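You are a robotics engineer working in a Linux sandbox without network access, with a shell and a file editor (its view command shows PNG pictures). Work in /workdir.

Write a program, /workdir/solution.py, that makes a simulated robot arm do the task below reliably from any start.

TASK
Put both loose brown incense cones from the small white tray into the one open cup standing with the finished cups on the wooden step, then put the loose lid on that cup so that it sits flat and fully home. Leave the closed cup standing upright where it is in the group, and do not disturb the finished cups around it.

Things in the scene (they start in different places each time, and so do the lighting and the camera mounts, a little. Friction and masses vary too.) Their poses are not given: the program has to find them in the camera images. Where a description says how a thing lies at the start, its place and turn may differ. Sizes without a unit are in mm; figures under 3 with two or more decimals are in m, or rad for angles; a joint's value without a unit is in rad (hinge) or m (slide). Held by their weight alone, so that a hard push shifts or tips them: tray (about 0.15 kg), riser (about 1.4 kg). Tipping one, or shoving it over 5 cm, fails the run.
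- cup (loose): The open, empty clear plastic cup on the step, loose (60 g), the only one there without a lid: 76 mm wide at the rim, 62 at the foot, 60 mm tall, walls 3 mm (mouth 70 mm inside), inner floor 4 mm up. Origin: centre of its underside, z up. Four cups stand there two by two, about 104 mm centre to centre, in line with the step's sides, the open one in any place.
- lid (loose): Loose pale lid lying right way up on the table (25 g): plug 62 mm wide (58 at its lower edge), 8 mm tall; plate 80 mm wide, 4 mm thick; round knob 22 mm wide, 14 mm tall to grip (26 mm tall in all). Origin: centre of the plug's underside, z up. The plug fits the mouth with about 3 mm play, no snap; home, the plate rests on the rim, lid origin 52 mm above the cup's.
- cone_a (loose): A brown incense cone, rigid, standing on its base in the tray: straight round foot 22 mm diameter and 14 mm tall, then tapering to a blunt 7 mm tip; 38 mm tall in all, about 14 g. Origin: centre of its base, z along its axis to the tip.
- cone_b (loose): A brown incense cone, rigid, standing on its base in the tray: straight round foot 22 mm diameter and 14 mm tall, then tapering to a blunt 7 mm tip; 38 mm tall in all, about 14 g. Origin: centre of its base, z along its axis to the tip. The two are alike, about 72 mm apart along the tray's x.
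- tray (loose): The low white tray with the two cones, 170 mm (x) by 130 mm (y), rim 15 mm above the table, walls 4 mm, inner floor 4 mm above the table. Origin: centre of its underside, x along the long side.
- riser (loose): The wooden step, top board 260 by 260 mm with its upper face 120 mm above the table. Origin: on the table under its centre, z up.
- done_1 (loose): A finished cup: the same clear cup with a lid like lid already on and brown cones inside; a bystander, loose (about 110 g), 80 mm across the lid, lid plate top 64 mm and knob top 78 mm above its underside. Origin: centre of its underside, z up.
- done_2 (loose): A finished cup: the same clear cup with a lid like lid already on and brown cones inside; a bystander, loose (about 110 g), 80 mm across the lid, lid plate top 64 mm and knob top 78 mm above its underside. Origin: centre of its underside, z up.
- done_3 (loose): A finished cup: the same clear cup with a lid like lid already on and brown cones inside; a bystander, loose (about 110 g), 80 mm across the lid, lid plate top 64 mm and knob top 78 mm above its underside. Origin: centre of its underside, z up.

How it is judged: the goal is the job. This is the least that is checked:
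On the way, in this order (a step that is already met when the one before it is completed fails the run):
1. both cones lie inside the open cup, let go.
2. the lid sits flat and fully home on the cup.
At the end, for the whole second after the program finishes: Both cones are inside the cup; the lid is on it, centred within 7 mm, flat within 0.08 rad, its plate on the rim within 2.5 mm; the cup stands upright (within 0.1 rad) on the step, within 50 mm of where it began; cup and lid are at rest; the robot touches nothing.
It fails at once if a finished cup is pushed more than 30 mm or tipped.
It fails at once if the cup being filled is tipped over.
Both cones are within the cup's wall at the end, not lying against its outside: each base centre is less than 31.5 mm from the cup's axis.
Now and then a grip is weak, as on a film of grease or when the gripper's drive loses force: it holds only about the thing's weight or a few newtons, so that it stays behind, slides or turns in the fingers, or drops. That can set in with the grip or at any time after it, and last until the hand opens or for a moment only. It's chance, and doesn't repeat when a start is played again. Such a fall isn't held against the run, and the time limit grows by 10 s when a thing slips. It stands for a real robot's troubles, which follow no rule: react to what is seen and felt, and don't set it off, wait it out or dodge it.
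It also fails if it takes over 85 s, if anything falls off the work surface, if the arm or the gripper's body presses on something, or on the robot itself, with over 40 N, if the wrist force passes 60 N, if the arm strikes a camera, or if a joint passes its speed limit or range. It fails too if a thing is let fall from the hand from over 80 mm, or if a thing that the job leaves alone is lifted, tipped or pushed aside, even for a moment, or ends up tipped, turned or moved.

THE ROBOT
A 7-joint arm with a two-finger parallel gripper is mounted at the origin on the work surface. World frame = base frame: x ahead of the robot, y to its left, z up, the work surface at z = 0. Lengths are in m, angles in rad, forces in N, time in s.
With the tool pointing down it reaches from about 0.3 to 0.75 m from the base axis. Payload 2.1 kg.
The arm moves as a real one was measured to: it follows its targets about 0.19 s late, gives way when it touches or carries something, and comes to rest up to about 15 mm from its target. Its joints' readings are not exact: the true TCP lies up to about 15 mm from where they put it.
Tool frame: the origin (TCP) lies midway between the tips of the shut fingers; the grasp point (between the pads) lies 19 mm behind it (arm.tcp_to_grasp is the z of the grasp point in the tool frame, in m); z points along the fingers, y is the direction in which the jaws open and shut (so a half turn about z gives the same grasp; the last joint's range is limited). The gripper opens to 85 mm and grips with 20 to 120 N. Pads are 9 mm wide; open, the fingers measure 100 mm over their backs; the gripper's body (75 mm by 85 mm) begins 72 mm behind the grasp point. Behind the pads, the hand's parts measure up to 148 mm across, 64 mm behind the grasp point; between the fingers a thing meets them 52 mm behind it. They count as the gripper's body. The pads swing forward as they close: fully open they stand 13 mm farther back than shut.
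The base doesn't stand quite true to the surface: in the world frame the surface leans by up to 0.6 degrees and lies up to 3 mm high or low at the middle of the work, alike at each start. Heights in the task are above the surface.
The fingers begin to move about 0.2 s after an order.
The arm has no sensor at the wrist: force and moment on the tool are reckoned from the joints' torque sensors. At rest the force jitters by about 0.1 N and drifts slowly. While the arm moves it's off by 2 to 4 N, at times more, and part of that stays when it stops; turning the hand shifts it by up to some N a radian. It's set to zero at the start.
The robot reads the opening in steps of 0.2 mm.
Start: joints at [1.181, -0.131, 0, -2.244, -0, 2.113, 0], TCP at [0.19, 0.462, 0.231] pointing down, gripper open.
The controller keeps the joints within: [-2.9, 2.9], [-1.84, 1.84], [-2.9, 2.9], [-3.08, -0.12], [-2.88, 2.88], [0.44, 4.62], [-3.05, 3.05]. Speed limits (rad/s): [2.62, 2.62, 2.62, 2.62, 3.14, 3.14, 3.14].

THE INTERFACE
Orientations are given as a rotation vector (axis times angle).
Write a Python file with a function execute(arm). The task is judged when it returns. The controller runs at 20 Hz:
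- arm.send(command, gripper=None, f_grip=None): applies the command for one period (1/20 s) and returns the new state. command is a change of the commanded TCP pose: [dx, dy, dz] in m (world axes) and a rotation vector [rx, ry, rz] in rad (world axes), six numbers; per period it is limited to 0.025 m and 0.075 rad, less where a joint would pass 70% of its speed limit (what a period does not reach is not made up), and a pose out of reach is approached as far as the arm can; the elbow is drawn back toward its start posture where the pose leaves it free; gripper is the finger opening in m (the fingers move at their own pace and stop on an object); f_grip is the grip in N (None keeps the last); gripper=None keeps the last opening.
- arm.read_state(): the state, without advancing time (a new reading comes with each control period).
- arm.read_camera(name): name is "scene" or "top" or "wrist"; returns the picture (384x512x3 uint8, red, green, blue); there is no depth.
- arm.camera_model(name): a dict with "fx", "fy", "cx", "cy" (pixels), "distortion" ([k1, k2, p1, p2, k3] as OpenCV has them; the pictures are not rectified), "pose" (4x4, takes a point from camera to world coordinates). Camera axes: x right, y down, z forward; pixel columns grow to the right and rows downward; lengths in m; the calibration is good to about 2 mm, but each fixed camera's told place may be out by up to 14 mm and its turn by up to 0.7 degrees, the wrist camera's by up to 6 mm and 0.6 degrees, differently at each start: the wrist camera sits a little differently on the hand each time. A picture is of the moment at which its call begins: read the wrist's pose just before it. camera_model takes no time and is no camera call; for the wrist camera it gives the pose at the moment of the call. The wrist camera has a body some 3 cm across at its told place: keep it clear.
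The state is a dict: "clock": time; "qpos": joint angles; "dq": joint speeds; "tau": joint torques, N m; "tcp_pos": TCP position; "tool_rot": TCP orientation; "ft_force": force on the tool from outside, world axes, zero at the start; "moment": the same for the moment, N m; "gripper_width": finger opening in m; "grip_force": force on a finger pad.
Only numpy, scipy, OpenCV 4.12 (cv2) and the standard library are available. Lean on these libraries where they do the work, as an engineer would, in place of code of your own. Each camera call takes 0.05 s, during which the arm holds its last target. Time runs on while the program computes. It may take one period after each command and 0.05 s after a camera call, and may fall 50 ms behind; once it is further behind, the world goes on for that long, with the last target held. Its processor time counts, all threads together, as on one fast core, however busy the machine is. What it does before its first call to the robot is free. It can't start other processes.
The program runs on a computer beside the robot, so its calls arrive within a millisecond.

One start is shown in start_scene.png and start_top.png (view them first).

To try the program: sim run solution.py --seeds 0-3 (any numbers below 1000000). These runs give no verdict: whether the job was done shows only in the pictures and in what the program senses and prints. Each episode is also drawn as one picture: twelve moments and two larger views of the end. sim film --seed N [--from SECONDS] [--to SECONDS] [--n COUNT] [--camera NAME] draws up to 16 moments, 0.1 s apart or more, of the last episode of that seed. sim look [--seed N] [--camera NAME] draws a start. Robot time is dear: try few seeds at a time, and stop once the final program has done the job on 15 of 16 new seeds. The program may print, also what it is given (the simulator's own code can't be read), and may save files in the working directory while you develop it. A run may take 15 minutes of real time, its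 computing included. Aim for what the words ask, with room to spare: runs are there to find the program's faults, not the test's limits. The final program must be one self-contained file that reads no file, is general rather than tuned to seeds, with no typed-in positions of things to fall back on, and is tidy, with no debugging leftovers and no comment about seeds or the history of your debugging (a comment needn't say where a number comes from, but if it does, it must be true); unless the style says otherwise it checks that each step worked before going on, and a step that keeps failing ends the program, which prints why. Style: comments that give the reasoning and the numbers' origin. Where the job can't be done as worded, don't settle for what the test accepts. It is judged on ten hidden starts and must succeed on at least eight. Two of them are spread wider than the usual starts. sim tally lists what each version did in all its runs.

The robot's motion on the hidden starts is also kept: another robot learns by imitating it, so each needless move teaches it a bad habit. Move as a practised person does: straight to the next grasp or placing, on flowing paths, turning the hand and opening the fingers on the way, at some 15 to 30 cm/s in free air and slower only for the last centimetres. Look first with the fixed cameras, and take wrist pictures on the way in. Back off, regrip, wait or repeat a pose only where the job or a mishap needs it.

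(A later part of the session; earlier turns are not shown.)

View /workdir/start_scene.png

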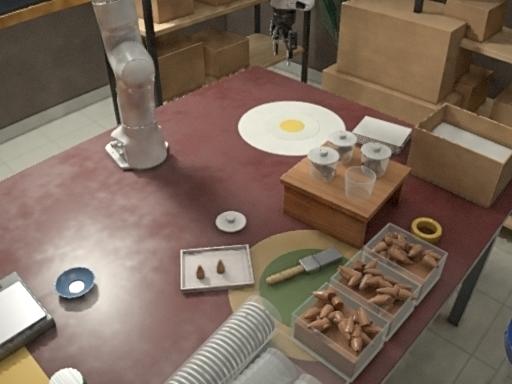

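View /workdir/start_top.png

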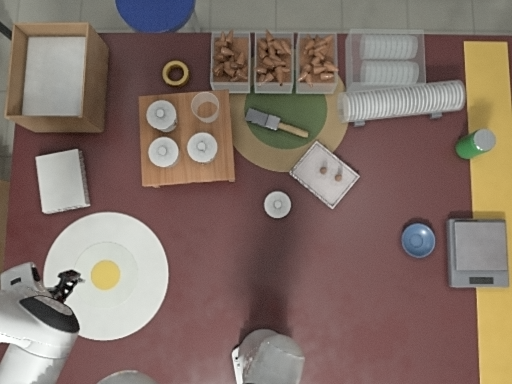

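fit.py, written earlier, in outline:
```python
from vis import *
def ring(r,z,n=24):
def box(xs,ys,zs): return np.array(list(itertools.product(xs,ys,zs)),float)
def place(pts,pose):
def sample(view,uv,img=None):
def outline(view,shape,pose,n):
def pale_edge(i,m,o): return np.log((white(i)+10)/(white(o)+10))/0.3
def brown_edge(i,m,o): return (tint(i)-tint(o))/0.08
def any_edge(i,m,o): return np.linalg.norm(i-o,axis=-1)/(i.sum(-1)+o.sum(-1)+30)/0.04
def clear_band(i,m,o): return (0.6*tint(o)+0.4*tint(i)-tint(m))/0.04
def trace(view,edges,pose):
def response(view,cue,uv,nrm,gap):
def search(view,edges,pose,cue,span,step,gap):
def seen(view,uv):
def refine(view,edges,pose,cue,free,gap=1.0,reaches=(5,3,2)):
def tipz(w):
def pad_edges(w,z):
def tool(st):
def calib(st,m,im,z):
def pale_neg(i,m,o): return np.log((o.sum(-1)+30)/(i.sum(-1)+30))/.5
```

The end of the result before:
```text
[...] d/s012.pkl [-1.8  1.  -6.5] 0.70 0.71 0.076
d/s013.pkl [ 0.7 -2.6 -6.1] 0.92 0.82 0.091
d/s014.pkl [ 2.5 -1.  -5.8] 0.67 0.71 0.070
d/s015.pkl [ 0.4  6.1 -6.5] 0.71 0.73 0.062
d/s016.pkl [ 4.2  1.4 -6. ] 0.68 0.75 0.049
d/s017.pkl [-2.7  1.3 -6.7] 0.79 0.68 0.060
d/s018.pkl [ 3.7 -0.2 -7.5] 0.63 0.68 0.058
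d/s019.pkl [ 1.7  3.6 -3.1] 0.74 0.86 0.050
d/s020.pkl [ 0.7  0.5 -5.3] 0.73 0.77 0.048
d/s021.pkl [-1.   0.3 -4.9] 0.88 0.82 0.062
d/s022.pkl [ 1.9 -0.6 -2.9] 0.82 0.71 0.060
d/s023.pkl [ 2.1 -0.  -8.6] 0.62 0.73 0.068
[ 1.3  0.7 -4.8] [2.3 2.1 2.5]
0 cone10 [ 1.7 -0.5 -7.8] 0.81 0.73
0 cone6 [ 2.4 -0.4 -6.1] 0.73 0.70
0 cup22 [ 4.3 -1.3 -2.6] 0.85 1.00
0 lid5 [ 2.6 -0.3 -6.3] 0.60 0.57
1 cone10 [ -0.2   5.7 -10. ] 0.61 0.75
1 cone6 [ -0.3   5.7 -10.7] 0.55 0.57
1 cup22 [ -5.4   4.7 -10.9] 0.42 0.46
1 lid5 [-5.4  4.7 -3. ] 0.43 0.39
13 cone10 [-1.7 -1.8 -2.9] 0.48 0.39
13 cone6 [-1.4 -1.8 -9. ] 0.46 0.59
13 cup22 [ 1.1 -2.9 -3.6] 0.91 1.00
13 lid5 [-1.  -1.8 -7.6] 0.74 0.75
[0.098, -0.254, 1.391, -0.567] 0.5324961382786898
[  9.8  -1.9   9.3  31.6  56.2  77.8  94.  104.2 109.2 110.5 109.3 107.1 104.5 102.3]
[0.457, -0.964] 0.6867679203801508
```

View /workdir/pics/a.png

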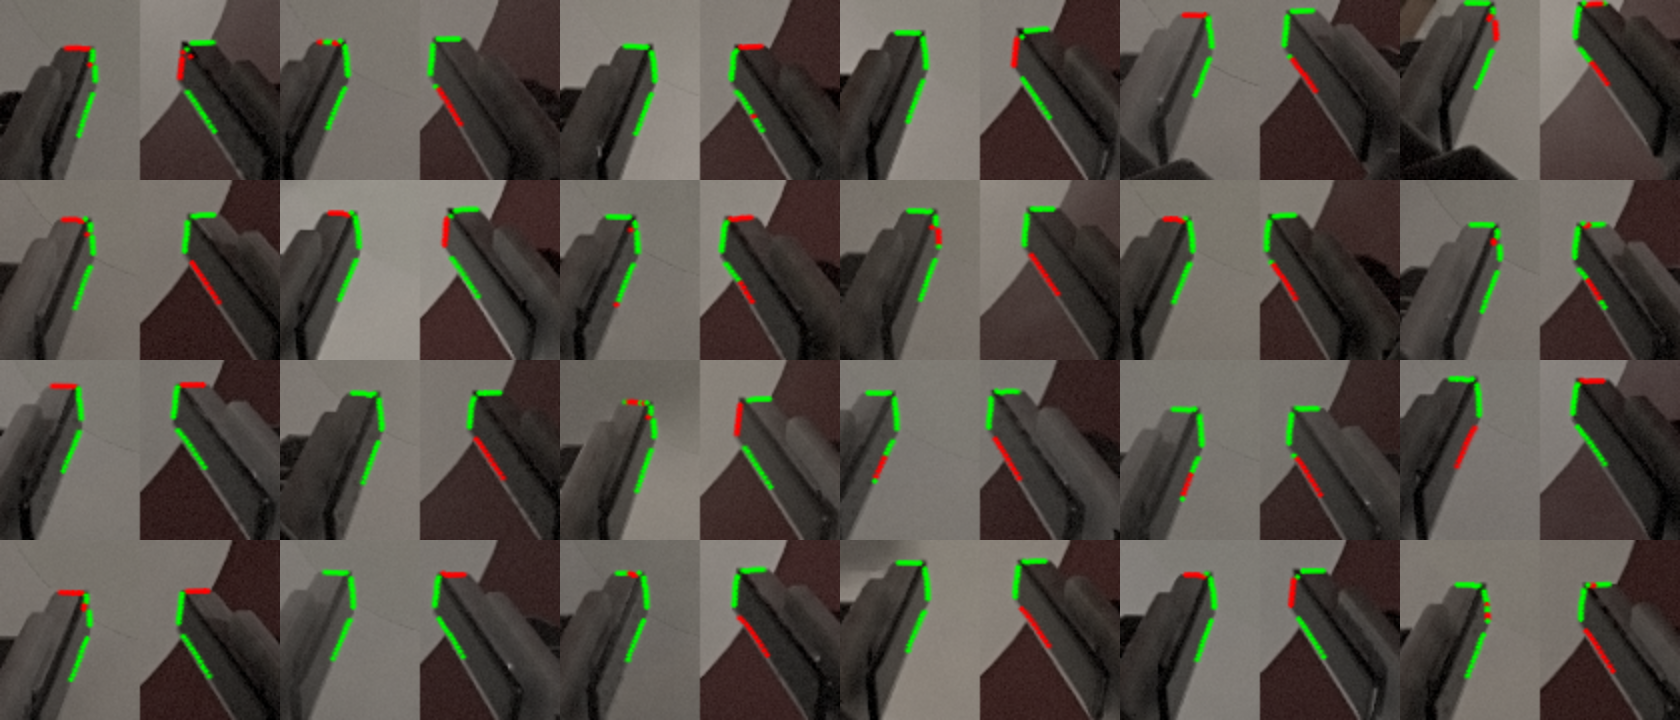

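```bash
cd /workdir; cat > t5.py <<'E'
from fit import *
import pickle,glob,time
from scipy.optimize import least_squares
np.set_printoptions(precision=2,suppress=True,linewidth=200)
def tz(w): return np.sqrt(.0575**2-(.037-(.0855-w)/2)**2)-.0572
def model(w,g):
    P=[];T=[]
    gap,z0,a,tp=g; z=tz(w)+z0
    for s in (1,-1):
        y=s*(w+gap)/2
        poly=np.array([[-a,y+s*.006,z],[-a,y,z],[a,y,z],[a+tp,y,z-.022]])
        for p,b,n in zip(poly[:-1],poly[1:],(8,10,10)):
            u=np.linspace(.2,.8,n)[:,None]; P.append(p+(b-p)*u); T.append(np.tile(s*(b-p)/np.linalg.norm(b-p),(n,1)))
    return np.vstack(P),np.vstack(T)
O=[]
for i,f in enumerate(sorted(glob.glob('d/s*.pkl'))):
    D=pickle.load(open(f,'rb')); O.append((i,D['state'],*D['wrist']))
for s in (0,1,13):
    for tag,st,m,im in pickle.load(open(f'd/e_{s}.pkl','rb'))['pics']:
        if tag in('cone10','cone6','cup22','cup28','lid5'): O.append((s,st,m,im))
V=[]
for i,st,m,im in O:
    v=View(im,m,np.linalg.inv(tool(st))@m['pose']); v.clear=np.ones(im.shape[:2],np.uint8); V.append(v)
g=np.array([0,-.003,.0045,0]); X=np.zeros((24,6))
for i in range(24):
    X[i,:3]=calib(*O[i][1:],-.016)[0]
for it in range(3):
    M=[]
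    for (i,st,m,im),v in zip(O,V):
        w=st['gripper_width'];E=model(w,g); uv,nrm,J=trace(v,E,X[i])
        off=np.arange(-4+it,4.01-it,.1); r=response(v,pale_neg,uv+off[:,None,None]*nrm,nrm,1.)
        r=ndimage.gaussian_filter(r,(3,1)); M.append((uv+off[r.argmax(0)][:,None]*nrm,nrm,r.max(0)>.3))
    def res(x):
        g=x[:4]*1e-3;X=x[4:].reshape(24,6)*1e-3
        return np.concatenate([((v.project(place(model(o[1]['gripper_width'],g)[0],X[o[0]]))-m[0])*m[1]).sum(1)*m[2] for o,v,m in zip(O,V,M)]+[(X/[.003,.003,.003,.005,.005,.005]).ravel()*.7])
    r=least_squares(res,np.r_[g,X.ravel()]*1e3,loss='soft_l1',f_scale=.5,max_nfev=12); g=r.x[:4]*1e-3;X=r.x[4:].reshape(24,6)*1e-3
    print(g*1e3,X.mean(0)*1e3,X.std(0)*1e3,np.median(abs(r.fun)))
R=r.fun[:len(O)*56].reshape(-1,56)
for o,q in zip(O,R): print(o[0],'%.3f'%o[1]['gripper_width'],np.array([np.median(q[a:b]) for a,b in((0,8),(8,18),(18,28),(28,36),(36,46),(46,56))]))
E
python3 t5.py
```

```text
[ 0.7  -2.8   4.09 -0.44] [ 1.99  0.65 -0.01 -1.37 -0.12 -0.86] [2.3  2.15 2.54 2.67 0.96 3.9 ] 0.21158656739457996
[ 0.6  -3.26  4.08 -0.5 ] [ 1.95  0.65  0.36 -1.09 -0.25 -0.68] [2.3  2.16 2.56 2.96 1.08 3.96] 0.17614413203487034
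[ 0.54 -3.28  4.05 -0.49] [ 1.92  0.65  0.36 -0.95 -0.24 -0.6 ] [2.3  2.17 2.55 2.76 0.95 3.93] 0.16823661869829643
0 0.085 [ 0.02 -0.05 -0.95 -0.08 -0.22  0.23]
1 0.085 [-0.19 -1.51 -1.63 -0.17 -0.37  0.1 ]
2 0.085 [-0.05 -0.08 -0.01  0.13 -0.11  0.1 ]
3 0.085 [-0.21  0.13 -0.19  0.12 -0.12  0.13]
4 0.085 [-0.2   0.01 -0.23 -0.14  0.08 -0.11]
5 0.085 [-0.18 -0.13 -0.09 -0.03  0.07 -0.01]
6 0.085 [-0.13 -0.06 -0.04 -0.02 -0.07  0.1 ]
7 0.085 [-0.13  0.02 -0.1  -0.22  0.04 -0.01]
8 0.085 [-0.05 -0.01  0.03 -0.08  0.03  0.05]
9 0.085 [-0.13 -0.11  0.01 -0.   -0.07  0.07]
10 0.085 [-0.02  0.   -0.03 -0.11 -0.08  0.02]
11 0.085 [-0.18  0.03 -0.18  0.01  0.01 -0.01]
12 0.085 [-0.27  0.03 -0.1  -0.01 -0.06  0.08]
13 0.085 [-0.18 -0.62 -0.81 -0.01  0.03  0.29]
14 0.085 [ 0.   -0.02 -0.08 -0.09 -0.04  0.09]
15 0.085 [-0.01  0.01  0.02 -0.11 -0.05  0.04]
16 0.085 [-0.07  0.01 -0.02  0.03 -0.02  0.08]
17 0.085 [-0.03 -0.07  0.08  0.05 -0.07  0.12]
18 0.085 [-0.18 -0.17 -0.1   0.06 -0.02  0.18]
19 0.085 [-0.22  0.07 -0.12 -0.03  0.02 -0.11]
20 0.085 [-0.01 -0.13  0.08 -0.03 -0.08  0.13]
21 0.085 [-0.09  0.02 -0.02 -0.02 -0.03  0.08]
22 0.085 [-0.2  -0.02 -0.07 -0.02 -0.09  0.12]
23 0.085 [-0.18 -0.08 -0.01 -0.08 -0.03  0.07]
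0 0.045 [ 0.    0.33  1.39 -0.12 -0.26 -0.26]
0 0.045 [ 0.    0.33  1.42 -0.12 -0.26 -0.15]
0 0.022 [ 0.08 -0.79 -1.56  0.    0.    0.  ]
0 0.022 [ 0.08 -0.84 -1.5  -0.02  0.11 -0.45]
0 0.045 [-0.11  0.38  1.5   0.14  0.04  0.56]
1 0.045 [ 0.12  0.89  1.99 -0.04 -0.06 -0.16]
1 0.045 [ 0.02  0.69  1.99  0.   -0.11 -0.24]
1 0.022 [ 0.   -0.51 -0.13  0.    1.34  0.  ]
1 0.022 [ 0.   -0.56 -0.13  0.    1.39  0.  ]
1 0.045 [0.02 1.04 1.99 0.   0.42 0.42]
13 0.045 [-0.08  0.52  2.01  0.    0.41 -0.06]
13 0.045 [ 0.    0.57  2.01 -0.2   0.08  0.24]
13 0.022 [-0.09 -0.86 -1.55  0.    0.3  -0.18]
13 0.022 [-0.09 -0.96 -1.6  -0.35 -0.2  -0.63]
13 0.045 [ 0.02  0.52  1.81  0.   -0.27 -0.66]
```

```bash
cd /workdir; cat >> fit.py <<'E'
def pad_edges(w,z):
    P=[];T=[]
    for s in (1,-1):
        y=s*(w+.0005)/2
        poly=np.array([[-.004,y+s*.006,z],[-.004,y,z],[.004,y,z],[.0035,y,z-.022]])
        for a,b,n in zip(poly[:-1],poly[1:],(8,10,10)):
            u=np.linspace(.2,.8,n)[:,None]; P.append(a+(b-a)*u); T.append(np.tile(s*(b-a)/np.linalg.norm(b-a),(n,1)))
    return np.vstack(P),np.vstack(T)
def calib(st,m,im):
    mount=np.linalg.inv(tool(st))@m['pose']
    v=View(im,m,mount); v.clear=np.ones(im.shape[:2],np.uint8)
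    E=pad_edges(st['gripper_width'],-.0132)
    p,s=max((search(v,E,np.array([0,0,dz,0,0,0.]),pale_neg,.009,.00075,2.) for dz in (-.009,-.006,-.003,0,.003)),key=lambda r:r[1])
    p,q,_=refine(v,lambda p:E,p,pale_neg,[0,1,2,5],reaches=(4,3,2))
    T=np.eye(4);T[:3,:3]=Rotation.from_rotvec(p[3:]).as_matrix();T[:3,3]=p[:3]
    return np.linalg.inv(T)@mount,p,q
def wview(st,m,im,mount):
    T=tool(st); v=View(im,m,T@mount); v.clear=np.ones(im.shape[:2],np.uint8); h=st['gripper_width']/2
    for s in (1,-1):
        for b in (box((-.006,.006),(s*(h-.001),s*(h+.009)),(0.001,-.04)),box((-.012,.012),(s*h,s*(h+.016)),(-.024,-.05)),box((-.021,.021),(s*(h-.004),s*(h+.036)),(-.042,-.09))):
            cv2.fillConvexPoly(v.clear,cv2.convexHull(v.project(b@T[:3,:3].T+T[:3,3]).astype(np.int32)),0)
    return v
E
cat > t6.py <<'E'
from fit import *
import pickle,glob,time
np.set_printoptions(precision=1,suppress=True,linewidth=200)
for f in sorted(glob.glob('d/s*.pkl')):
    D=pickle.load(open(f,'rb')); _,p,q=calib(D['state'],*D['wrist']); print(p*1e3,'%.2f'%q,end=' | ')
print()
ims=[]
for s in (0,1,13):
    S=pickle.load(open(f'd/s{s:03d}.pkl','rb')); mount=calib(S['state'],*S['wrist'])[0]
    D=pickle.load(open(f'd/e_{s}.pkl','rb'))
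    tv=View(S['top'][1],S['top'][0]); co=survey(tv)[2]; a,b=co[0][0],co[1][0]; 
    tray=np.r_[(a+b)/2,0,0,0,np.arctan2(*(a-b)[::-1])]
    tv.clear=np.ones((384,512),np.uint8)
    tray=max((search(tv,outline(tv,TRAY,tray+[0,0,0,0,0,y],48),tray+[0,0,0,0,0,y],pale_edge,.03,.003,1.5) for y in np.arange(-.6,.61,.06)),key=lambda r:r[1])[0]
    tray,q,_=refine(tv,lambda p:outline(tv,TRAY,p,80),tray,pale_edge,[0,1,5]); print('top tray',tray*1e3,q)
    for tag,st,m,im in D['pics'][5:]:
        if tag=='scene':continue
        v=wview(st,m,im,mount); out=im.copy(); out[v.clear==0]//=2; t=time.time(); msg=''
        def go(name,shape,p,cue,free,span,gap=1.,n=80):
            global msg
            p,sc=search(v,outline(v,shape,p,40),p,cue,span,.002,gap+1.5)
            p,q,vis=refine(v,lambda p:outline(v,shape,p,n),p,cue,free,gap); draw(v,out)
            msg+=f' {name} {p[:3]*1e3} {sc:.2f} {q:.2f}/{vis:.2f}'; return p
        if tag[:4]=='cone':
            p=go('tray',TRAY,tray,pale_edge,[0,1,2,5],.04)
            go('cone',CONE,np.r_[a+p[:2]-tray[:2],p[2]+.004,0,0,0],brown_edge,[0,1],.01,1.5,40)
        if tag[:3]=='lid': go('lid',PLATE,np.r_[D['lid'],0,0,0,0],pale_edge,[0,1,2],.04)
        if tag[:3]=='cup' and np.linalg.norm(st['tcp_pos'][:2]-D['cup'])<.13:
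            go('rim',RIM,np.r_[D['cup'],.18,0,0,0],clear_band,[0,1,2],.04,4.)
            for L in D['L']:
                go('L',PLATE,np.r_[L,.172,0,0,0],pale_edge,[0,1,2],.04)
        if msg: print(s,tag,st['tcp_pos']*1e3,msg,'%.3f'%(time.time()-t))
        if tag in('cone10','cone6','cup22','lid5'): ims.append(out)
cv2.imwrite('pics/a.png',np.vstack([np.hstack(ims[i:i+4]) for i in range(0,12,4)])[:,:,::-1])
E
python3 t6.py
```

View /workdir/pics/a.png

```text
[ 4.2 -1.2 -3.2  0.   0.  -7.7] 0.96 | [ 3.5  4.6 -2.3  0.   0.  -5.5] 1.00 | [ 5.6 -0.6 -0.7  0.   0.   3.9] 1.00 | [ 0.9  0.3 -3.9  0.   0.  -4.5] 1.00 | [-0.1  0.4  3.1  0.   0.  -8.3] 0.96 | [-3.1 -1.1  1.   0.   0.   4.6] 0.95 | [ 1.3 -1.3 -5.9  0.   0.  -7. ] 0.98 | [ 1.3  2.  -3.   0.   0.  -6.1] 1.00 | [ 2.7  2.3 -2.8  0.   0.   6.1] 1.00 | [ 0.9 -2.1 -3.1  0.   0.  -0.6] 1.00 | [ 4.6  4.3  1.6  0.   0.  -6.3] 1.00 | [ 5.7 -1.6  0.3  0.   0.   3.7] 0.96 | [-0.7  1.  -5.2  0.   0.  -3.8] 1.00 | [ 1.1 -2.8 -4.4  0.   0.   2. ] 1.00 | [ 3.7 -0.9 -2.3  0.   0.  -6. ] 0.89 | [ 0.5  5.9 -5.3  0.   0.  -2. ] 1.00 | [ 4.3  1.3 -4.7  0.   0.   0.3] 1.00 | [-2.3  1.3 -5.4  0.   0.   6.7] 1.00 | [ 4.6 -0.5 -5.6  0.   0.   3.3] 0.95 | [ 2.5  3.4 -1.4  0.   0.   7.2] 1.00 | [ 1.   0.3 -3.7  0.   0.  -5.2] 1.00 | [-0.8  0.  -3.2  0.   0.  -0.4] 1.00 | [ 3.1 -0.4  0.4  0.   0.  -7.2] 1.00 | [ 2.6 -0.3 -6.6  0.   0.   3.2] 1.00 | 
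top tray [  541.1  -173.6     0.      0.      0.  -2523.9] 1.0
0 conehim [ 482.3 -129.1  248.8]  tray [ 540.1 -189.8    3.6] 0.80 0.76/0.81 cone [ 512.1 -185.5    7.6] 0.91 0.45/1.00 0.033
0 conehim [ 505.5 -166.   247. ]  tray [ 538.7 -190.5    3.1] 0.96 0.95/0.95 cone [ 511.6 -185.9    7.1] 0.84 0.45/1.00 0.034
0 cone10m [ 507.2 -167.   245.8]  tray [ 538.6 -190.6    3.2] 0.95 0.95/0.95 cone [ 511.8 -185.9    7.2] 0.83 0.42/1.00 0.036
0 cone10m [ 508.3 -167.2  219.7]  tray [ 538.6 -189.3    3.1] 0.92 0.88/0.90 cone [ 511.7 -184.7    7.1] 0.82 0.47/1.00 0.036
0 cone10m [ 507.7 -166.6  150.4]  tray [ 539.  -185.9    2.9] 0.68 0.71/0.78 cone [ 511.8 -181.2    6.9] 0.81 0.40/1.00 0.030
0 cone10m [ 506.9 -167.   103.7]  tray [ 539.2 -183.7    3.1] 0.59 0.66/0.66 cone [ 511.6 -179.2    7.1] 0.80 0.47/1.00 0.034
0 cone10m [ 508.  -167.2   98.8]  tray [ 539.2 -183.5    2.8] 0.59 0.64/0.65 cone [ 511.7 -179.     6.8] 0.81 0.50/1.00 0.033
0 cone10 [ 508.2 -166.8   98.5]  tray [ 539.1 -183.6    2.8] 0.59 0.65/0.66 cone [ 511.6 -179.2    6.8] 0.81 0.50/1.00 0.029
0 cone6 [ 507.3 -166.2   57.7]  tray [ 547.2 -192.9    0. ] 0.38 0.35/0.42 cone [ 512.9 -177.4    4. ] 0.78 0.53/1.00 0.029
0 cup28m [496.9 250.4 279.9]  rim [493.  362.  176.7] 0.46 0.56/0.59 L [581.7 225.1 188. ] 0.35 0.30/0.30 L [610.8 326.8 168.2] 0.12 0.10/0.10 L [484.7 249.1 177.6] 1.00 1.00/1.00 0.127
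0 cup28m [498.7 358.7 276.2]  rim [494.  360.9 183.3] 0.97 0.99/0.99 L [585.9 226.7 183.3] 0.63 0.65/0.69 L [605.2 327.6 180.9] 0.47 0.44/0.44 L [485.9 251.4 180.4] 1.00 1.00/1.00 0.090
0 cup28 [503.2 361.1 276.5]  rim [494.  361.  183.4] 0.98 1.00/1.00 L [586.3 226.6 182. ] 0.61 0.66/0.70 L [604.9 327.6 181.2] 0.50 0.47/0.47 L [485.9 251.4 180.3] 0.97 0.91/0.91 0.106
0 cup22m [503.3 360.3 271.8]  rim [493.9 361.1 183.1] 0.97 1.00/1.00 L [586.1 226.7 182.6] 0.61 0.64/0.70 L [605.2 327.7 180.6] 0.47 0.45/0.45 L [485.8 251.5 180.3] 1.00 0.93/0.93 0.089
0 cup22m [503.2 360.5 225.6]  rim [492.2 362.2 184. ] 0.69 0.78/0.78 L [585.1 228.2 181.5] 0.45 0.44/0.47 L [605.2 329.3 179.1] 0.41 0.38/0.44 L [484.6 252.8 179.9] 0.52 0.80/0.80 0.110
0 cup22m [503.9 360.2 217.5]  rim [491.9 362.4 183.7] 0.64 0.74/0.74 L [585.  228.4 181.1] 0.46 0.40/0.45 L [607.  329.2 176.2] 0.41 0.38/0.40 L [484.3 252.9 179.8] 0.51 0.78/0.78 0.095
0 cup22 [504.3 359.9 217.2]  rim [491.9 362.4 184. ] 0.66 0.75/0.75 L [584.8 228.5 181.3] 0.45 0.36/0.45 L [607.7 329.1 175.3] 0.39 0.40/0.41 L [484.3 253.  179.7] 0.50 0.78/0.78 0.120
0 lid10m [555.5  13.5 243.7]  lid [557.4   0.9   6.5] 1.00 1.00/1.00 0.022
0 lid10m [554.1  14.3 175.2]  lid [556.7   4.2   5.6] 1.00 1.00/1.00 0.019
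0 lid10m [552.7  14.  103.9]  lid [556.    7.4   4.9] 0.95 0.93/0.93 0.022
0 lid10m [553.8  14.2  98.5]  lid [556.    7.5   4.8] 0.89 0.93/0.93 0.018
0 lid10 [553.8  14.4  98.5]  lid [556.    7.5   4.6] 0.89 0.93/0.93 0.024
0 lid5 [552.4  14.7  47.5]  lid [555.4   9.6   4. ] 0.69 0.78/0.78 0.018
top tray [  558.   -105.4     0.      0.      0.  -2887.2] 1.0
1 conehim [493.3 -82.7 248. ]  tray [ 577.  -138.8    4.2] 0.80 0.78/0.78 cone [ 541.9 -149.2    8.2] 0.88 0.45/1.00 0.030
1 conehim [ 516.3 -116.1  246.6]  tray [ 575.5 -139.3    4.6] 0.82 0.82/0.82 cone [ 540.3 -151.3    8.6] 0.73 0.47/1.00 0.031
1 cone10m [ 517.7 -116.7  245.6]  tray [ 575.5 -139.4    4.6] 0.85 0.82/0.82 cone [ 540.4 -151.2    8.6] 0.73 0.50/1.00 0.030
1 cone10m [ 517.5 -116.6  219.6]  tray [ 575.2 -138.4    4.4] 0.77 0.78/0.78 cone [ 539.7 -150.7    8.4] 0.74 0.35/1.00 0.031
1 cone10m [ 516.8 -116.   150.5]  tray [ 575.1 -135.2    4.3] 0.62 0.62/0.62 cone [ 539.4 -147.4    8.3] 0.79 0.42/1.00 0.033
1 cone10m [ 516.  -116.4  103.7]  tray [ 574.9 -133.2    4.2] 0.45 0.41/0.44 cone [ 539.3 -145.4    8.2] 0.73 0.40/0.78 0.031
1 cone10m [ 517.1 -116.7   98.9]  tray [ 574.8 -133.     4.3] 0.43 0.40/0.41 cone [ 539.1 -145.3    8.3] 0.71 0.42/0.75 0.032
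1 cone10 [ 517.3 -116.3   98.6]  tray [ 574.8 -133.     4.3] 0.43 0.40/0.41 cone [ 539.2 -145.2    8.3] 0.69 0.42/0.75 0.030
1 cone6 [ 516.2 -115.7   57.8]  tray [ 574.9 -131.4    3. ] 0.35 0.35/0.35 cone [ 539.6 -143.9    7. ] 0.56 0.42/0.57 0.032
1 cup28m [468.  121.9 277. ]  rim [445.  143.1 181.3] 0.44 1.00/1.00 L [543.5 290.8 166.5] 0.30 0.23/0.30 L [441.8 260.6 173.8] 0.68 0.54/0.66 L [572.8 187.7 165.9] 0.35 0.33/0.35 0.091
1 cup28m [448.6 180.2 276.7]  rim [446.3 144.1 183.2] 0.94 1.00/1.00 L [492.6 339.5 175.4] 0.11 0.07/0.36 L [443.6 262.4 171.5] 0.64 0.57/0.64 L [574.  191.  164.8] 0.25 0.24/0.24 0.081
1 cup28 [447.6 182.7 277.1]  rim [446.4 144.2 182.9] 0.96 0.99/1.00 L [483.4 329.4 188. ] 0.13 0.04/0.38 L [443.6 262.6 171. ] 0.63 0.56/0.61 L [570.  189.2 171.3] 0.20 0.19/0.19 0.077
1 cup22m [445.3 182.8 273. ]  rim [446.2 144.3 183.1] 0.98 1.00/1.00 L [484.3 347.  164.8] 0.13 0.06/0.35 L [443.5 262.9 170.8] 0.60 0.55/0.57 L [573.  190.7 166.7] 0.20 0.16/0.16 0.092
1 cup22m [442.9 183.2 226.6]  rim [445. 146. 184.] 0.76 0.74/0.74 L [499.5 330.4 184.9] 0.08 0.05/0.05 L [442.6 266.1 169.1] 0.52 0.51/0.51 L [521.3 183.4 162.8] 0.14 0.09/0.29 0.093
1 cup22m [442.9 184.  218.7]  rim [444.8 146.2 183.6] 0.72 0.71/0.71 L [482.1 292.5 187.6] 0.08 0.06/0.14 L [442.3 266.8 168.6] 0.50 0.50/0.50 L [485.5 160.2 234.9] 0.10 0.06/0.20 0.093
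1 cup22 [442.9 184.2 218.8]  rim [444.7 146.2 183.8] 0.72 0.71/0.71 L [499.7 332.1 176.5] 0.08 0.05/0.05 L [442.4 266.8 168.5] 0.50 0.49/0.49 L [527.4 183.9 173.1] 0.11 0.06/0.24 0.090
1 lid10m [ 570.9 -351.1  241.3]  lid [ 585.4 -391.4    7.1] 1.00 1.00/1.00 0.021
1 lid10m [ 572.  -352.1  173.7]  lid [ 586.4 -388.9    6.9] 0.90 0.89/0.89 0.022
1 lid10m [ 570.8 -351.4  102.5]  lid [ 587.4 -386.2    6.2] 0.80 0.79/0.79 0.022
1 lid10m [ 572.7 -350.3   97.4]  lid [ 587.4 -386.     6.2] 0.77 0.76/0.76 0.022
1 lid10 [ 573.1 -349.7   97.2]  lid [ 587.4 -386.1    6. ] 0.77 0.76/0.76 0.021
1 lid5 [ 572.  -348.8   46.3]  lid [ 588.1 -384.2    5.2] 0.66 0.66/0.66 0.020
top tray [ 540.  -110.4    0.     0.     0.   208.8] 1.0
13 conehim [548.3 -81.2 247.5]  tray [ 532.6 -131.     3.4] 0.97 1.00/1.00 cone [ 570.5 -134.5    7.4] 0.70 0.47/1.00 0.033
13 conehim [ 572.5 -113.6  246.7]  tray [ 531.5 -132.     2.9] 0.95 0.94/0.94 cone [ 567.1 -133.7    6.9] 0.63 0.42/1.00 0.027
13 cone10m [ 574.2 -114.   245.6]  tray [ 531.5 -132.1    2.9] 0.95 0.94/0.94 cone [ 567.  -134.1    6.9] 0.62 0.47/1.00 0.027
13 cone10m [ 574.1 -114.1  219.2]  tray [ 531.5 -131.5    2.7] 0.94 0.94/0.94 cone [ 567.2 -133.     6.7] 0.61 0.40/1.00 0.028
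13 cone10m [ 573.8 -113.5  149.5]  tray [ 532.  -129.4    2.6] 0.74 0.80/0.80 cone [ 568.7 -131.5    6.6] 0.61 0.45/1.00 0.029
13 cone10m [ 573. -114.  103.]  tray [ 532.2 -128.1    2.5] 0.72 0.69/0.69 cone [ 570.3 -131.     6.5] 0.61 0.53/1.00 0.028
13 cone10m [ 574.3 -113.5   98.5]  tray [ 532.2 -128.     2.4] 0.69 0.68/0.68 cone [ 570.4 -130.7    6.4] 0.61 0.68/1.00 0.029
13 cone10 [ 574.6 -112.8   98. ]  tray [ 532.2 -128.1    2.5] 0.67 0.68/0.68 cone [ 570.6 -130.7    6.5] 0.59 0.62/1.00 0.029
13 cone6 [ 574.  -110.6   57.2]  tray [ 532.4 -127.1    2.2] 0.50 0.56/0.56 cone [ 570.8 -129.8    6.2] 0.55 0.68/0.85 0.029
13 cup28m [538.  189.6 277.3]  rim [519.4 264.2 180.3] 0.46 0.65/0.78 L [620.  131.5 176.2] 0.52 0.51/0.51 L [639.1 238.6 165.7] 0.17 0.16/0.20 L [515.9 146.8 177.8] 0.93 1.00/1.00 0.072
13 cup28m [530.8 264.3 276.4]  rim [521.  264.8 181.9] 0.86 1.00/1.00 L [620.2 133.3 179.7] 0.78 0.76/0.76 L [644.1 232.7 163.5] 0.24 0.23/0.23 L [517.3 148.3 178.9] 0.91 1.00/1.00 0.076
13 cup28 [532.6 266.2 276.5]  rim [520.9 264.9 182.1] 0.84 1.00/1.00 L [620.1 133.4 179.7] 0.77 0.75/0.75 L [644.7 232.6 162.7] 0.28 0.25/0.25 L [517.3 148.3 178.8] 0.92 1.00/1.00 0.073
13 cup22m [532.2 265.8 271.8]  rim [520.9 264.9 182. ] 0.86 1.00/1.00 L [620.2 133.5 179.4] 0.75 0.69/0.74 L [642.1 233.  166.5] 0.28 0.24/0.24 L [517.2 148.4 178.8] 0.93 1.00/1.00 0.080
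13 cup22m [532.2 266.2 225.7]  rim [520.1 265.8 183.1] 0.59 0.74/0.79 L [621.8 134.4 176.3] 0.52 0.45/0.51 L [654.8 232.3 150.4] 0.26 0.31/0.34 L [517.  149.5 178.3] 0.97 1.00/1.00 0.077
13 cup22m [532.6 266.3 217.8]  rim [519.8 266.  183.4] 0.53 0.74/0.75 L [622.1 134.4 175.7] 0.48 0.39/0.49 L [647.7 233.6 160.2] 0.22 0.24/0.29 L [516.8 149.7 178.2] 0.98 1.00/1.00 0.079
13 cup22 [532.8 266.1 217.7]  rim [519.9 266.  183.2] 0.53 0.71/0.75 L [621.8 134.5 176.2] 0.49 0.41/0.49 L [640.8 234.8 169.4] 0.27 0.23/0.28 L [516.8 149.7 178.2] 0.98 1.00/1.00 0.079
13 lid10m [ 458.2 -366.1  242.8]  lid [ 446.2 -410.7    6.9] 1.00 1.00/1.00 0.018
13 lid10m [ 459.6 -366.8  176.1]  lid [ 447.6 -409.1    6.2] 0.93 0.91/0.91 0.018
13 lid10m [ 458.3 -366.4  104.5]  lid [ 449.1 -407.4    5.5] 0.75 0.74/0.74 0.018
13 lid10m [ 459.8 -366.4   98.9]  lid [ 449.1 -407.3    5.3] 0.75 0.72/0.72 0.017
13 lid10 [ 460.2 -366.    98.6]  lid [ 449.1 -407.3    5.3] 0.75 0.72/0.72 0.018
13 lid5 [ 460.3 -363.8   47.8]  lid [ 450.  -406.3    4.4] 0.59 0.64/0.64 0.018
```

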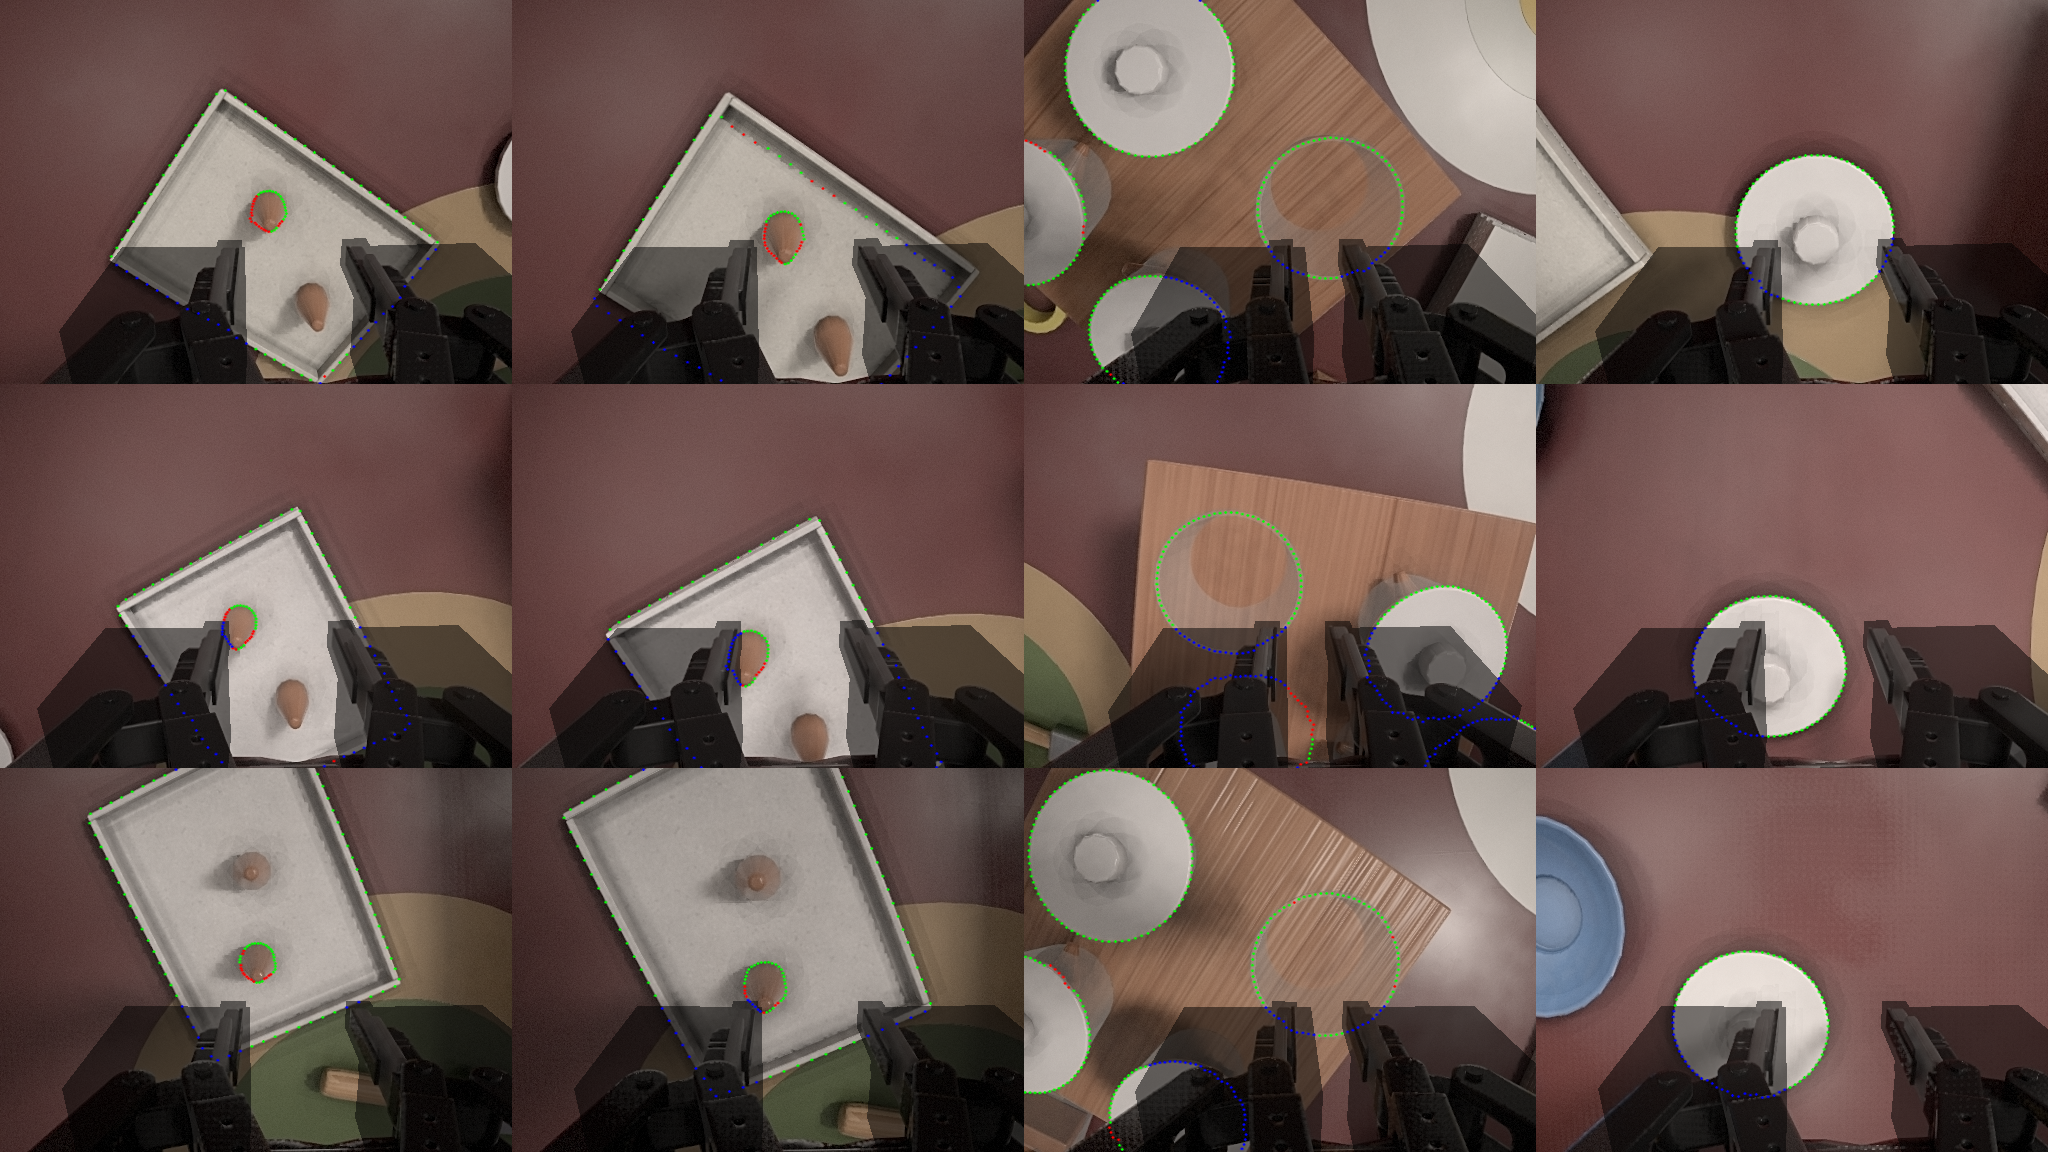

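```bash
cd /workdir; cat > t7.py <<'E'
from fit import *
import pickle,glob,time
np.set_printoptions(precision=2,suppress=True,linewidth=200)
for s in (0,1,13):
    S=pickle.load(open(f'd/s{s:03d}.pkl','rb')); mount=calib(S['state'],*S['wrist'])[0]
    D=pickle.load(open(f'd/e_{s}.pkl','rb'))
    tray={0:[.54,-.18,0,0,0,-2.5239],1:[.575,-.135,0,0,0,-2.887],13:[.532,-.13,0,0,0,.2088]}[s]; tray=np.array(tray)
    for tag,st,m,im in D['pics'][4:]:
        if tag=='scene':continue
        v=wview(st,m,im,mount); R=tool(st)[:3,:3]
        def go(name,shape,p,cue,free,span,gap=1.,n=200):
            p,sc=search(v,outline(v,shape,p,40),p,cue,span,.002,gap+1.5)
            p,q,vis=refine(v,lambda p:outline(v,shape,p,n),p,cue,free,gap,reaches=(6,4,3,2,2))
            nz=R.T@Rotation.from_rotvec(p[3:]).as_matrix()[:,2]-R.T[:,2]
            if q>.6:print(s,tag,name,'%.3f'%st['tcp_pos'][2],p[:3]*1e3,'tilt in tool',np.degrees(nz[:2]),q,st['qpos'])
        if tag[:4]=='cone': go('tray',TRAY,tray,pale_edge,[0,1,2,3,4,5],.03)
        if tag[:3]=='lid': go('lid',PLATE,np.r_[D['lid'],0,0,0,0],pale_edge,[0,1,2,3,4],.04)
        if tag[:3]=='cup': go('rim',RIM,np.r_[D['cup'],.18,0,0,0],clear_band,[0,1,2,3,4],.04,4.)
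# plate at start
for f in sorted(glob.glob('d/s*.pkl')):
    S=pickle.load(open(f,'rb')); mount=calib(S['state'],*S['wrist'])[0]; v=wview(S['state'],*S['wrist'],mount)
    im=v.image.astype(float); m=((im[...,1]-im[...,2])>40); m[:, :150]=0;m[:,350:]=0
    y,x=np.nonzero(m); print(v.on_plane([x.mean(),y.mean()],0)[:2]*1e3,end=' ')
E
python3 t7.py
```

```text
0 conehim tray 0.249 [ 539.99 -189.87    4.57] tilt in tool [-0.33 -1.59] 0.815 [ 0.23 -0.17 -0.47 -2.22 -0.1   2.07  0.05]
0 conehim tray 0.247 [ 538.57 -190.52    3.6 ] tilt in tool [-0.47 -1.84] 0.95 [ 0.14 -0.06 -0.44 -2.12 -0.05  2.07  0.04]
0 cone10m tray 0.246 [ 538.46 -190.59    3.69] tilt in tool [-0.46 -1.92] 0.955 [ 0.09 -0.05 -0.4  -2.11 -0.04  2.07  0.04]
0 cone10m tray 0.220 [ 538.46 -189.41    3.46] tilt in tool [-0.43 -1.88] 0.915 [ 0.05 -0.01 -0.36 -2.14 -0.02  2.12  0.03]
0 cone10m tray 0.150 [ 538.91 -186.01    2.94] tilt in tool [-0.54 -1.57] 0.77 [ 0.01  0.08 -0.32 -2.21  0.01  2.28  0.  ]
0 cone10m tray 0.104 [ 539.14 -183.87    2.71] tilt in tool [-0.75 -1.73] 0.655 [-0.03  0.17 -0.28 -2.24  0.04  2.39 -0.02]
0 cone10m tray 0.099 [ 539.14 -183.7     2.25] tilt in tool [-0.99 -1.49] 0.66 [-0.06  0.17 -0.25 -2.24  0.04  2.4  -0.02]
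0 cone10 tray 0.099 [ 539.14 -183.74    2.4 ] tilt in tool [-0.84 -1.44] 0.655 [-0.08  0.17 -0.23 -2.24  0.04  2.4  -0.02]
0 cup28m rim 0.276 [494.06 361.04 182.41] tilt in tool [-1.67 -0.46] 0.985 [ 0.33  0.18  0.32 -1.76 -0.04  1.94  0.04]
0 cup28 rim 0.277 [494.01 361.19 182.41] tilt in tool [-1.62 -0.78] 1.0 [ 0.37  0.19  0.27 -1.74 -0.05  1.93  0.04]
0 cup22m rim 0.272 [493.87 361.23 182.51] tilt in tool [-1.27 -0.4 ] 1.0 [ 0.41  0.2   0.23 -1.73 -0.05  1.93  0.04]
0 cup22m rim 0.226 [492.19 362.39 183.66] tilt in tool [-1.07 -1.21] 0.77 [ 0.44  0.24  0.2  -1.79 -0.05  2.01  0.04]
0 cup22m rim 0.217 [491.86 362.53 183.75] tilt in tool [-1.12 -1.04] 0.745 [ 0.46  0.25  0.17 -1.8  -0.05  2.03  0.04]
0 cup22 rim 0.217 [491.83 362.56 183.76] tilt in tool [-1.08 -1.13] 0.74 [ 0.48  0.25  0.16 -1.8  -0.05  2.03  0.04]
0 lid10m lid 0.244 [557.29   0.56   6.83] tilt in tool [ 0.61 -2.08] 1.0 [ 0.19  0.03 -0.16 -2.02 -0.02  2.04  0.02]
0 lid10m lid 0.175 [556.56   4.     6.03] tilt in tool [ 0.82 -1.61] 1.0 [ 0.17  0.1  -0.14 -2.12 -0.01  2.21  0.01]
0 lid10m lid 0.104 [555.82   7.23   5.53] tilt in tool [ 1.03 -1.25] 0.925 [ 0.15  0.21 -0.12 -2.17  0.01  2.36  0.01]
0 lid10m lid 0.099 [555.73   7.4    5.42] tilt in tool [ 0.94 -1.43] 0.925 [ 0.13  0.22 -0.1  -2.18  0.01  2.38  0.01]
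0 lid10 lid 0.098 [555.74   7.38   5.31] tilt in tool [ 0.85 -1.58] 0.925 [ 0.13  0.22 -0.1  -2.18  0.01  2.38  0.01]
0 lid5 lid 0.047 [555.16   9.45   4.72] tilt in tool [ 0.75 -1.47] 0.77 [ 0.09  0.31 -0.06 -2.2   0.01  2.49  0.01]
1 conehim tray 0.248 [ 577.03 -138.89    4.17] tilt in tool [-0.58 -1.33] 0.78 [ 0.3  -0.17 -0.44 -2.23 -0.09  2.08  0.05]
1 conehim tray 0.247 [ 575.74 -139.57    3.5 ] tilt in tool [-0.45 -1.93] 0.815 [ 0.21 -0.08 -0.41 -2.14 -0.05  2.08  0.04]
1 cone10m tray 0.246 [ 575.66 -139.7     3.49] tilt in tool [-0.48 -1.94] 0.82 [ 0.16 -0.07 -0.37 -2.13 -0.05  2.08  0.04]
1 cone10m tray 0.220 [ 575.38 -138.63    3.62] tilt in tool [-0.3  -1.61] 0.775 [ 0.12 -0.03 -0.34 -2.15 -0.03  2.12  0.03]
1 cone10m tray 0.150 [ 575.27 -135.47    3.26] tilt in tool [-0.56 -1.37] 0.63 [ 0.09  0.07 -0.3  -2.23  0.01  2.28  0.01]
1 cup28m rim 0.277 [445.01 143.22 180.92] tilt in tool [-1.34 -0.62] 1.0 [ 0.1  -0.22  0.15 -2.21  0.02  1.99 -0.01]
1 cup28m rim 0.277 [446.26 144.23 182.3 ] tilt in tool [-1.38 -1.65] 1.0 [ 0.19 -0.22  0.18 -2.21  0.02  1.99 -0.01]
1 cup28 rim 0.277 [446.37 144.28 181.99] tilt in tool [-1.7  -1.88] 1.0 [ 0.22 -0.22  0.17 -2.21  0.02  1.99 -0.01]
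1 cup22m rim 0.273 [446.25 144.39 182.13] tilt in tool [-1.62 -1.56] 1.0 [ 0.24 -0.22  0.15 -2.22  0.02  2.   -0.01]
1 cup22m rim 0.227 [445.06 146.01 183.33] tilt in tool [-1.62 -1.37] 0.74 [ 0.26 -0.18  0.13 -2.3   0.02  2.11 -0.01]
1 cup22m rim 0.219 [444.85 146.29 183.16] tilt in tool [-1.87 -1.54] 0.715 [ 0.27 -0.17  0.12 -2.31  0.02  2.13 -0.01]
1 cup22 rim 0.219 [444.83 146.3  183.19] tilt in tool [-1.76 -1.58] 0.715 [ 0.28 -0.17  0.11 -2.31  0.02  2.13 -0.01]
1 lid10m lid 0.241 [ 585.23 -391.55    7.35] tilt in tool [ 0.39 -1.69] 1.0 [-0.33  0.39 -0.26 -1.55  0.1   1.93 -0.07]
1 lid10m lid 0.174 [ 586.18 -388.97    7.31] tilt in tool [ 0.62 -1.55] 0.895 [-0.37  0.45 -0.22 -1.62  0.1   2.05 -0.07]
1 lid10m lid 0.102 [ 587.06 -386.39    7.13] tilt in tool [ 0.35 -2.51] 0.78 [-0.4   0.53 -0.17 -1.68  0.1   2.19 -0.07]
1 lid10m lid 0.097 [ 587.05 -386.21    6.93] tilt in tool [ 0.25 -2.2 ] 0.765 [-0.42  0.54 -0.15 -1.69  0.1   2.2  -0.07]
1 lid10 lid 0.097 [ 587.18 -386.29    6.64] tilt in tool [ 0.04 -2.18] 0.76 [-0.43  0.54 -0.14 -1.69  0.1   2.2  -0.07]
1 lid5 lid 0.046 [ 588.25 -384.49    5.06] tilt in tool [-0.68 -1.19] 0.66 [-0.48  0.61 -0.08 -1.71  0.07  2.3  -0.05]
13 conehim tray 0.247 [ 536.44 -129.19    1.58] tilt in tool [-0.07 -2.27] 0.79 [ 0.48 -0.23 -0.43 -2.29 -0.11  2.1   0.01]
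13 conehim tray 0.247 [ 532.67 -131.07    3.18] tilt in tool [ 0.18 -1.16] 1.0 [ 0.31 -0.   -0.46 -2.05 -0.01  2.07 -0.02]
13 conehim tray 0.247 [ 531.6  -132.04    2.91] tilt in tool [ 0.34 -1.18] 0.945 [ 0.21  0.1  -0.41 -1.94  0.03  2.04 -0.02]
13 cone10m tray 0.246 [ 531.6  -132.17    2.88] tilt in tool [ 0.36 -1.13] 0.93 [ 0.17  0.11 -0.37 -1.93  0.03  2.04 -0.02]
13 cone10m tray 0.219 [ 531.63 -131.51    2.7 ] tilt in tool [ 0.24 -1.01] 0.93 [ 0.13  0.14 -0.33 -1.95  0.03  2.08 -0.02]
13 cone10m tray 0.150 [ 532.16 -129.37    2.58] tilt in tool [ 0.04 -0.98] 0.805 [ 0.09  0.23 -0.29 -2.02  0.06  2.23 -0.03]
13 cone10m tray 0.103 [ 532.4  -128.04    2.35] tilt in tool [-0.01 -0.85] 0.7 [ 0.05  0.3  -0.25 -2.05  0.07  2.33 -0.04]
13 cone10m tray 0.098 [ 532.37 -127.98    2.25] tilt in tool [-0.05 -0.83] 0.68 [ 0.02  0.31 -0.22 -2.06  0.07  2.34 -0.04]
13 cone10 tray 0.098 [ 532.4  -128.      2.28] tilt in tool [-0.02 -0.85] 0.68 [ 0.01  0.31 -0.2  -2.06  0.07  2.34 -0.04]
13 cup28m rim 0.277 [519.58 264.32 180.38] tilt in tool [-0.79 -0.8 ] 0.61 [ 0.15  0.04  0.18 -1.92  0.01  1.96 -0.  ]
13 cup28m rim 0.276 [521.05 264.85 181.01] tilt in tool [-1.52  0.01] 0.98 [ 0.26  0.11  0.21 -1.85 -0.01  1.96  0.01]
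13 cup28 rim 0.277 [521.04 264.88 181.13] tilt in tool [-1.33  0.52] 0.99 [ 0.28  0.11  0.19 -1.84 -0.01  1.96  0.01]
13 cup22m rim 0.272 [520.89 264.91 181.15] tilt in tool [-1.51  0.23] 0.995 [ 0.3   0.12  0.16 -1.84 -0.01  1.96  0.01]
13 cup22m rim 0.226 [520.12 265.87 182.61] tilt in tool [-0.97  1.14] 0.745 [ 0.33  0.17  0.14 -1.89 -0.01  2.04  0.01]
13 cup22m rim 0.218 [519.97 266.02 182.7 ] tilt in tool [-0.88  1.13] 0.72 [ 0.34  0.18  0.12 -1.9  -0.01  2.06  0.01]
13 cup22 rim 0.218 [519.96 266.02 182.65] tilt in tool [-0.89  1.7 ] 0.715 [ 0.35  0.18  0.11 -1.9  -0.01  2.06  0.01]
13 lid10m lid 0.243 [ 445.94 -410.62    7.36] tilt in tool [ 1.18 -1.13] 1.0 [-0.34  0.12 -0.35 -1.92  0.03  2.03  0.01]
13 lid10m lid 0.176 [ 447.31 -408.99    6.82] tilt in tool [ 1.32 -1.5 ] 0.915 [-0.39  0.2  -0.29 -1.99  0.05  2.17  0.01]
13 lid10m lid 0.105 [ 448.83 -407.25    5.98] tilt in tool [ 0.98 -0.95] 0.74 [-0.44  0.3  -0.24 -2.04  0.07  2.32 -0.  ]
13 lid10m lid 0.099 [ 448.86 -407.17    5.76] tilt in tool [ 1.18 -0.94] 0.73 [-0.47  0.31 -0.21 -2.05  0.07  2.33 -0.  ]
13 lid10 lid 0.099 [ 448.86 -407.15    5.78] tilt in tool [ 1.26 -0.76] 0.725 [-0.48  0.31 -0.2  -2.05  0.07  2.33 -0.  ]
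13 lid5 lid 0.048 [ 449.61 -406.33    5.5 ] tilt in tool [ 0.49 -2.06] 0.63 [-0.55  0.39 -0.12 -2.07  0.07  2.44 -0.  ]
[231.08 474.59] [250.62 504.74] [204.13 481.64] [236.52 484.83] [231.91 484.45] [244.14 464.33] [236.03 484.9 ] [232.57 501.59] [nan nan] [nan nan] [236.81 484.11] [233.22 485.78] [220.38 477.11] [nan nan] [220.76 481.2 ] [nan nan] [232.21 492.33] [nan nan] [234.99 484.5 ] [219.81 494.13] [206.36 494.  ] [233.74 485.27] [234.17 483.67] [244.16 523.68] 
/workdir/t7.py:23: RuntimeWarning: Mean of empty slice.
  y,x=np.nonzero(m); print(v.on_plane([x.mean(),y.mean()],0)[:2]*1e3,end=' ')
numpy/_core/_methods.py:144: RuntimeWarning: invalid value encountered in scalar divide
  ret = ret.dtype.type(ret / rcount)
```

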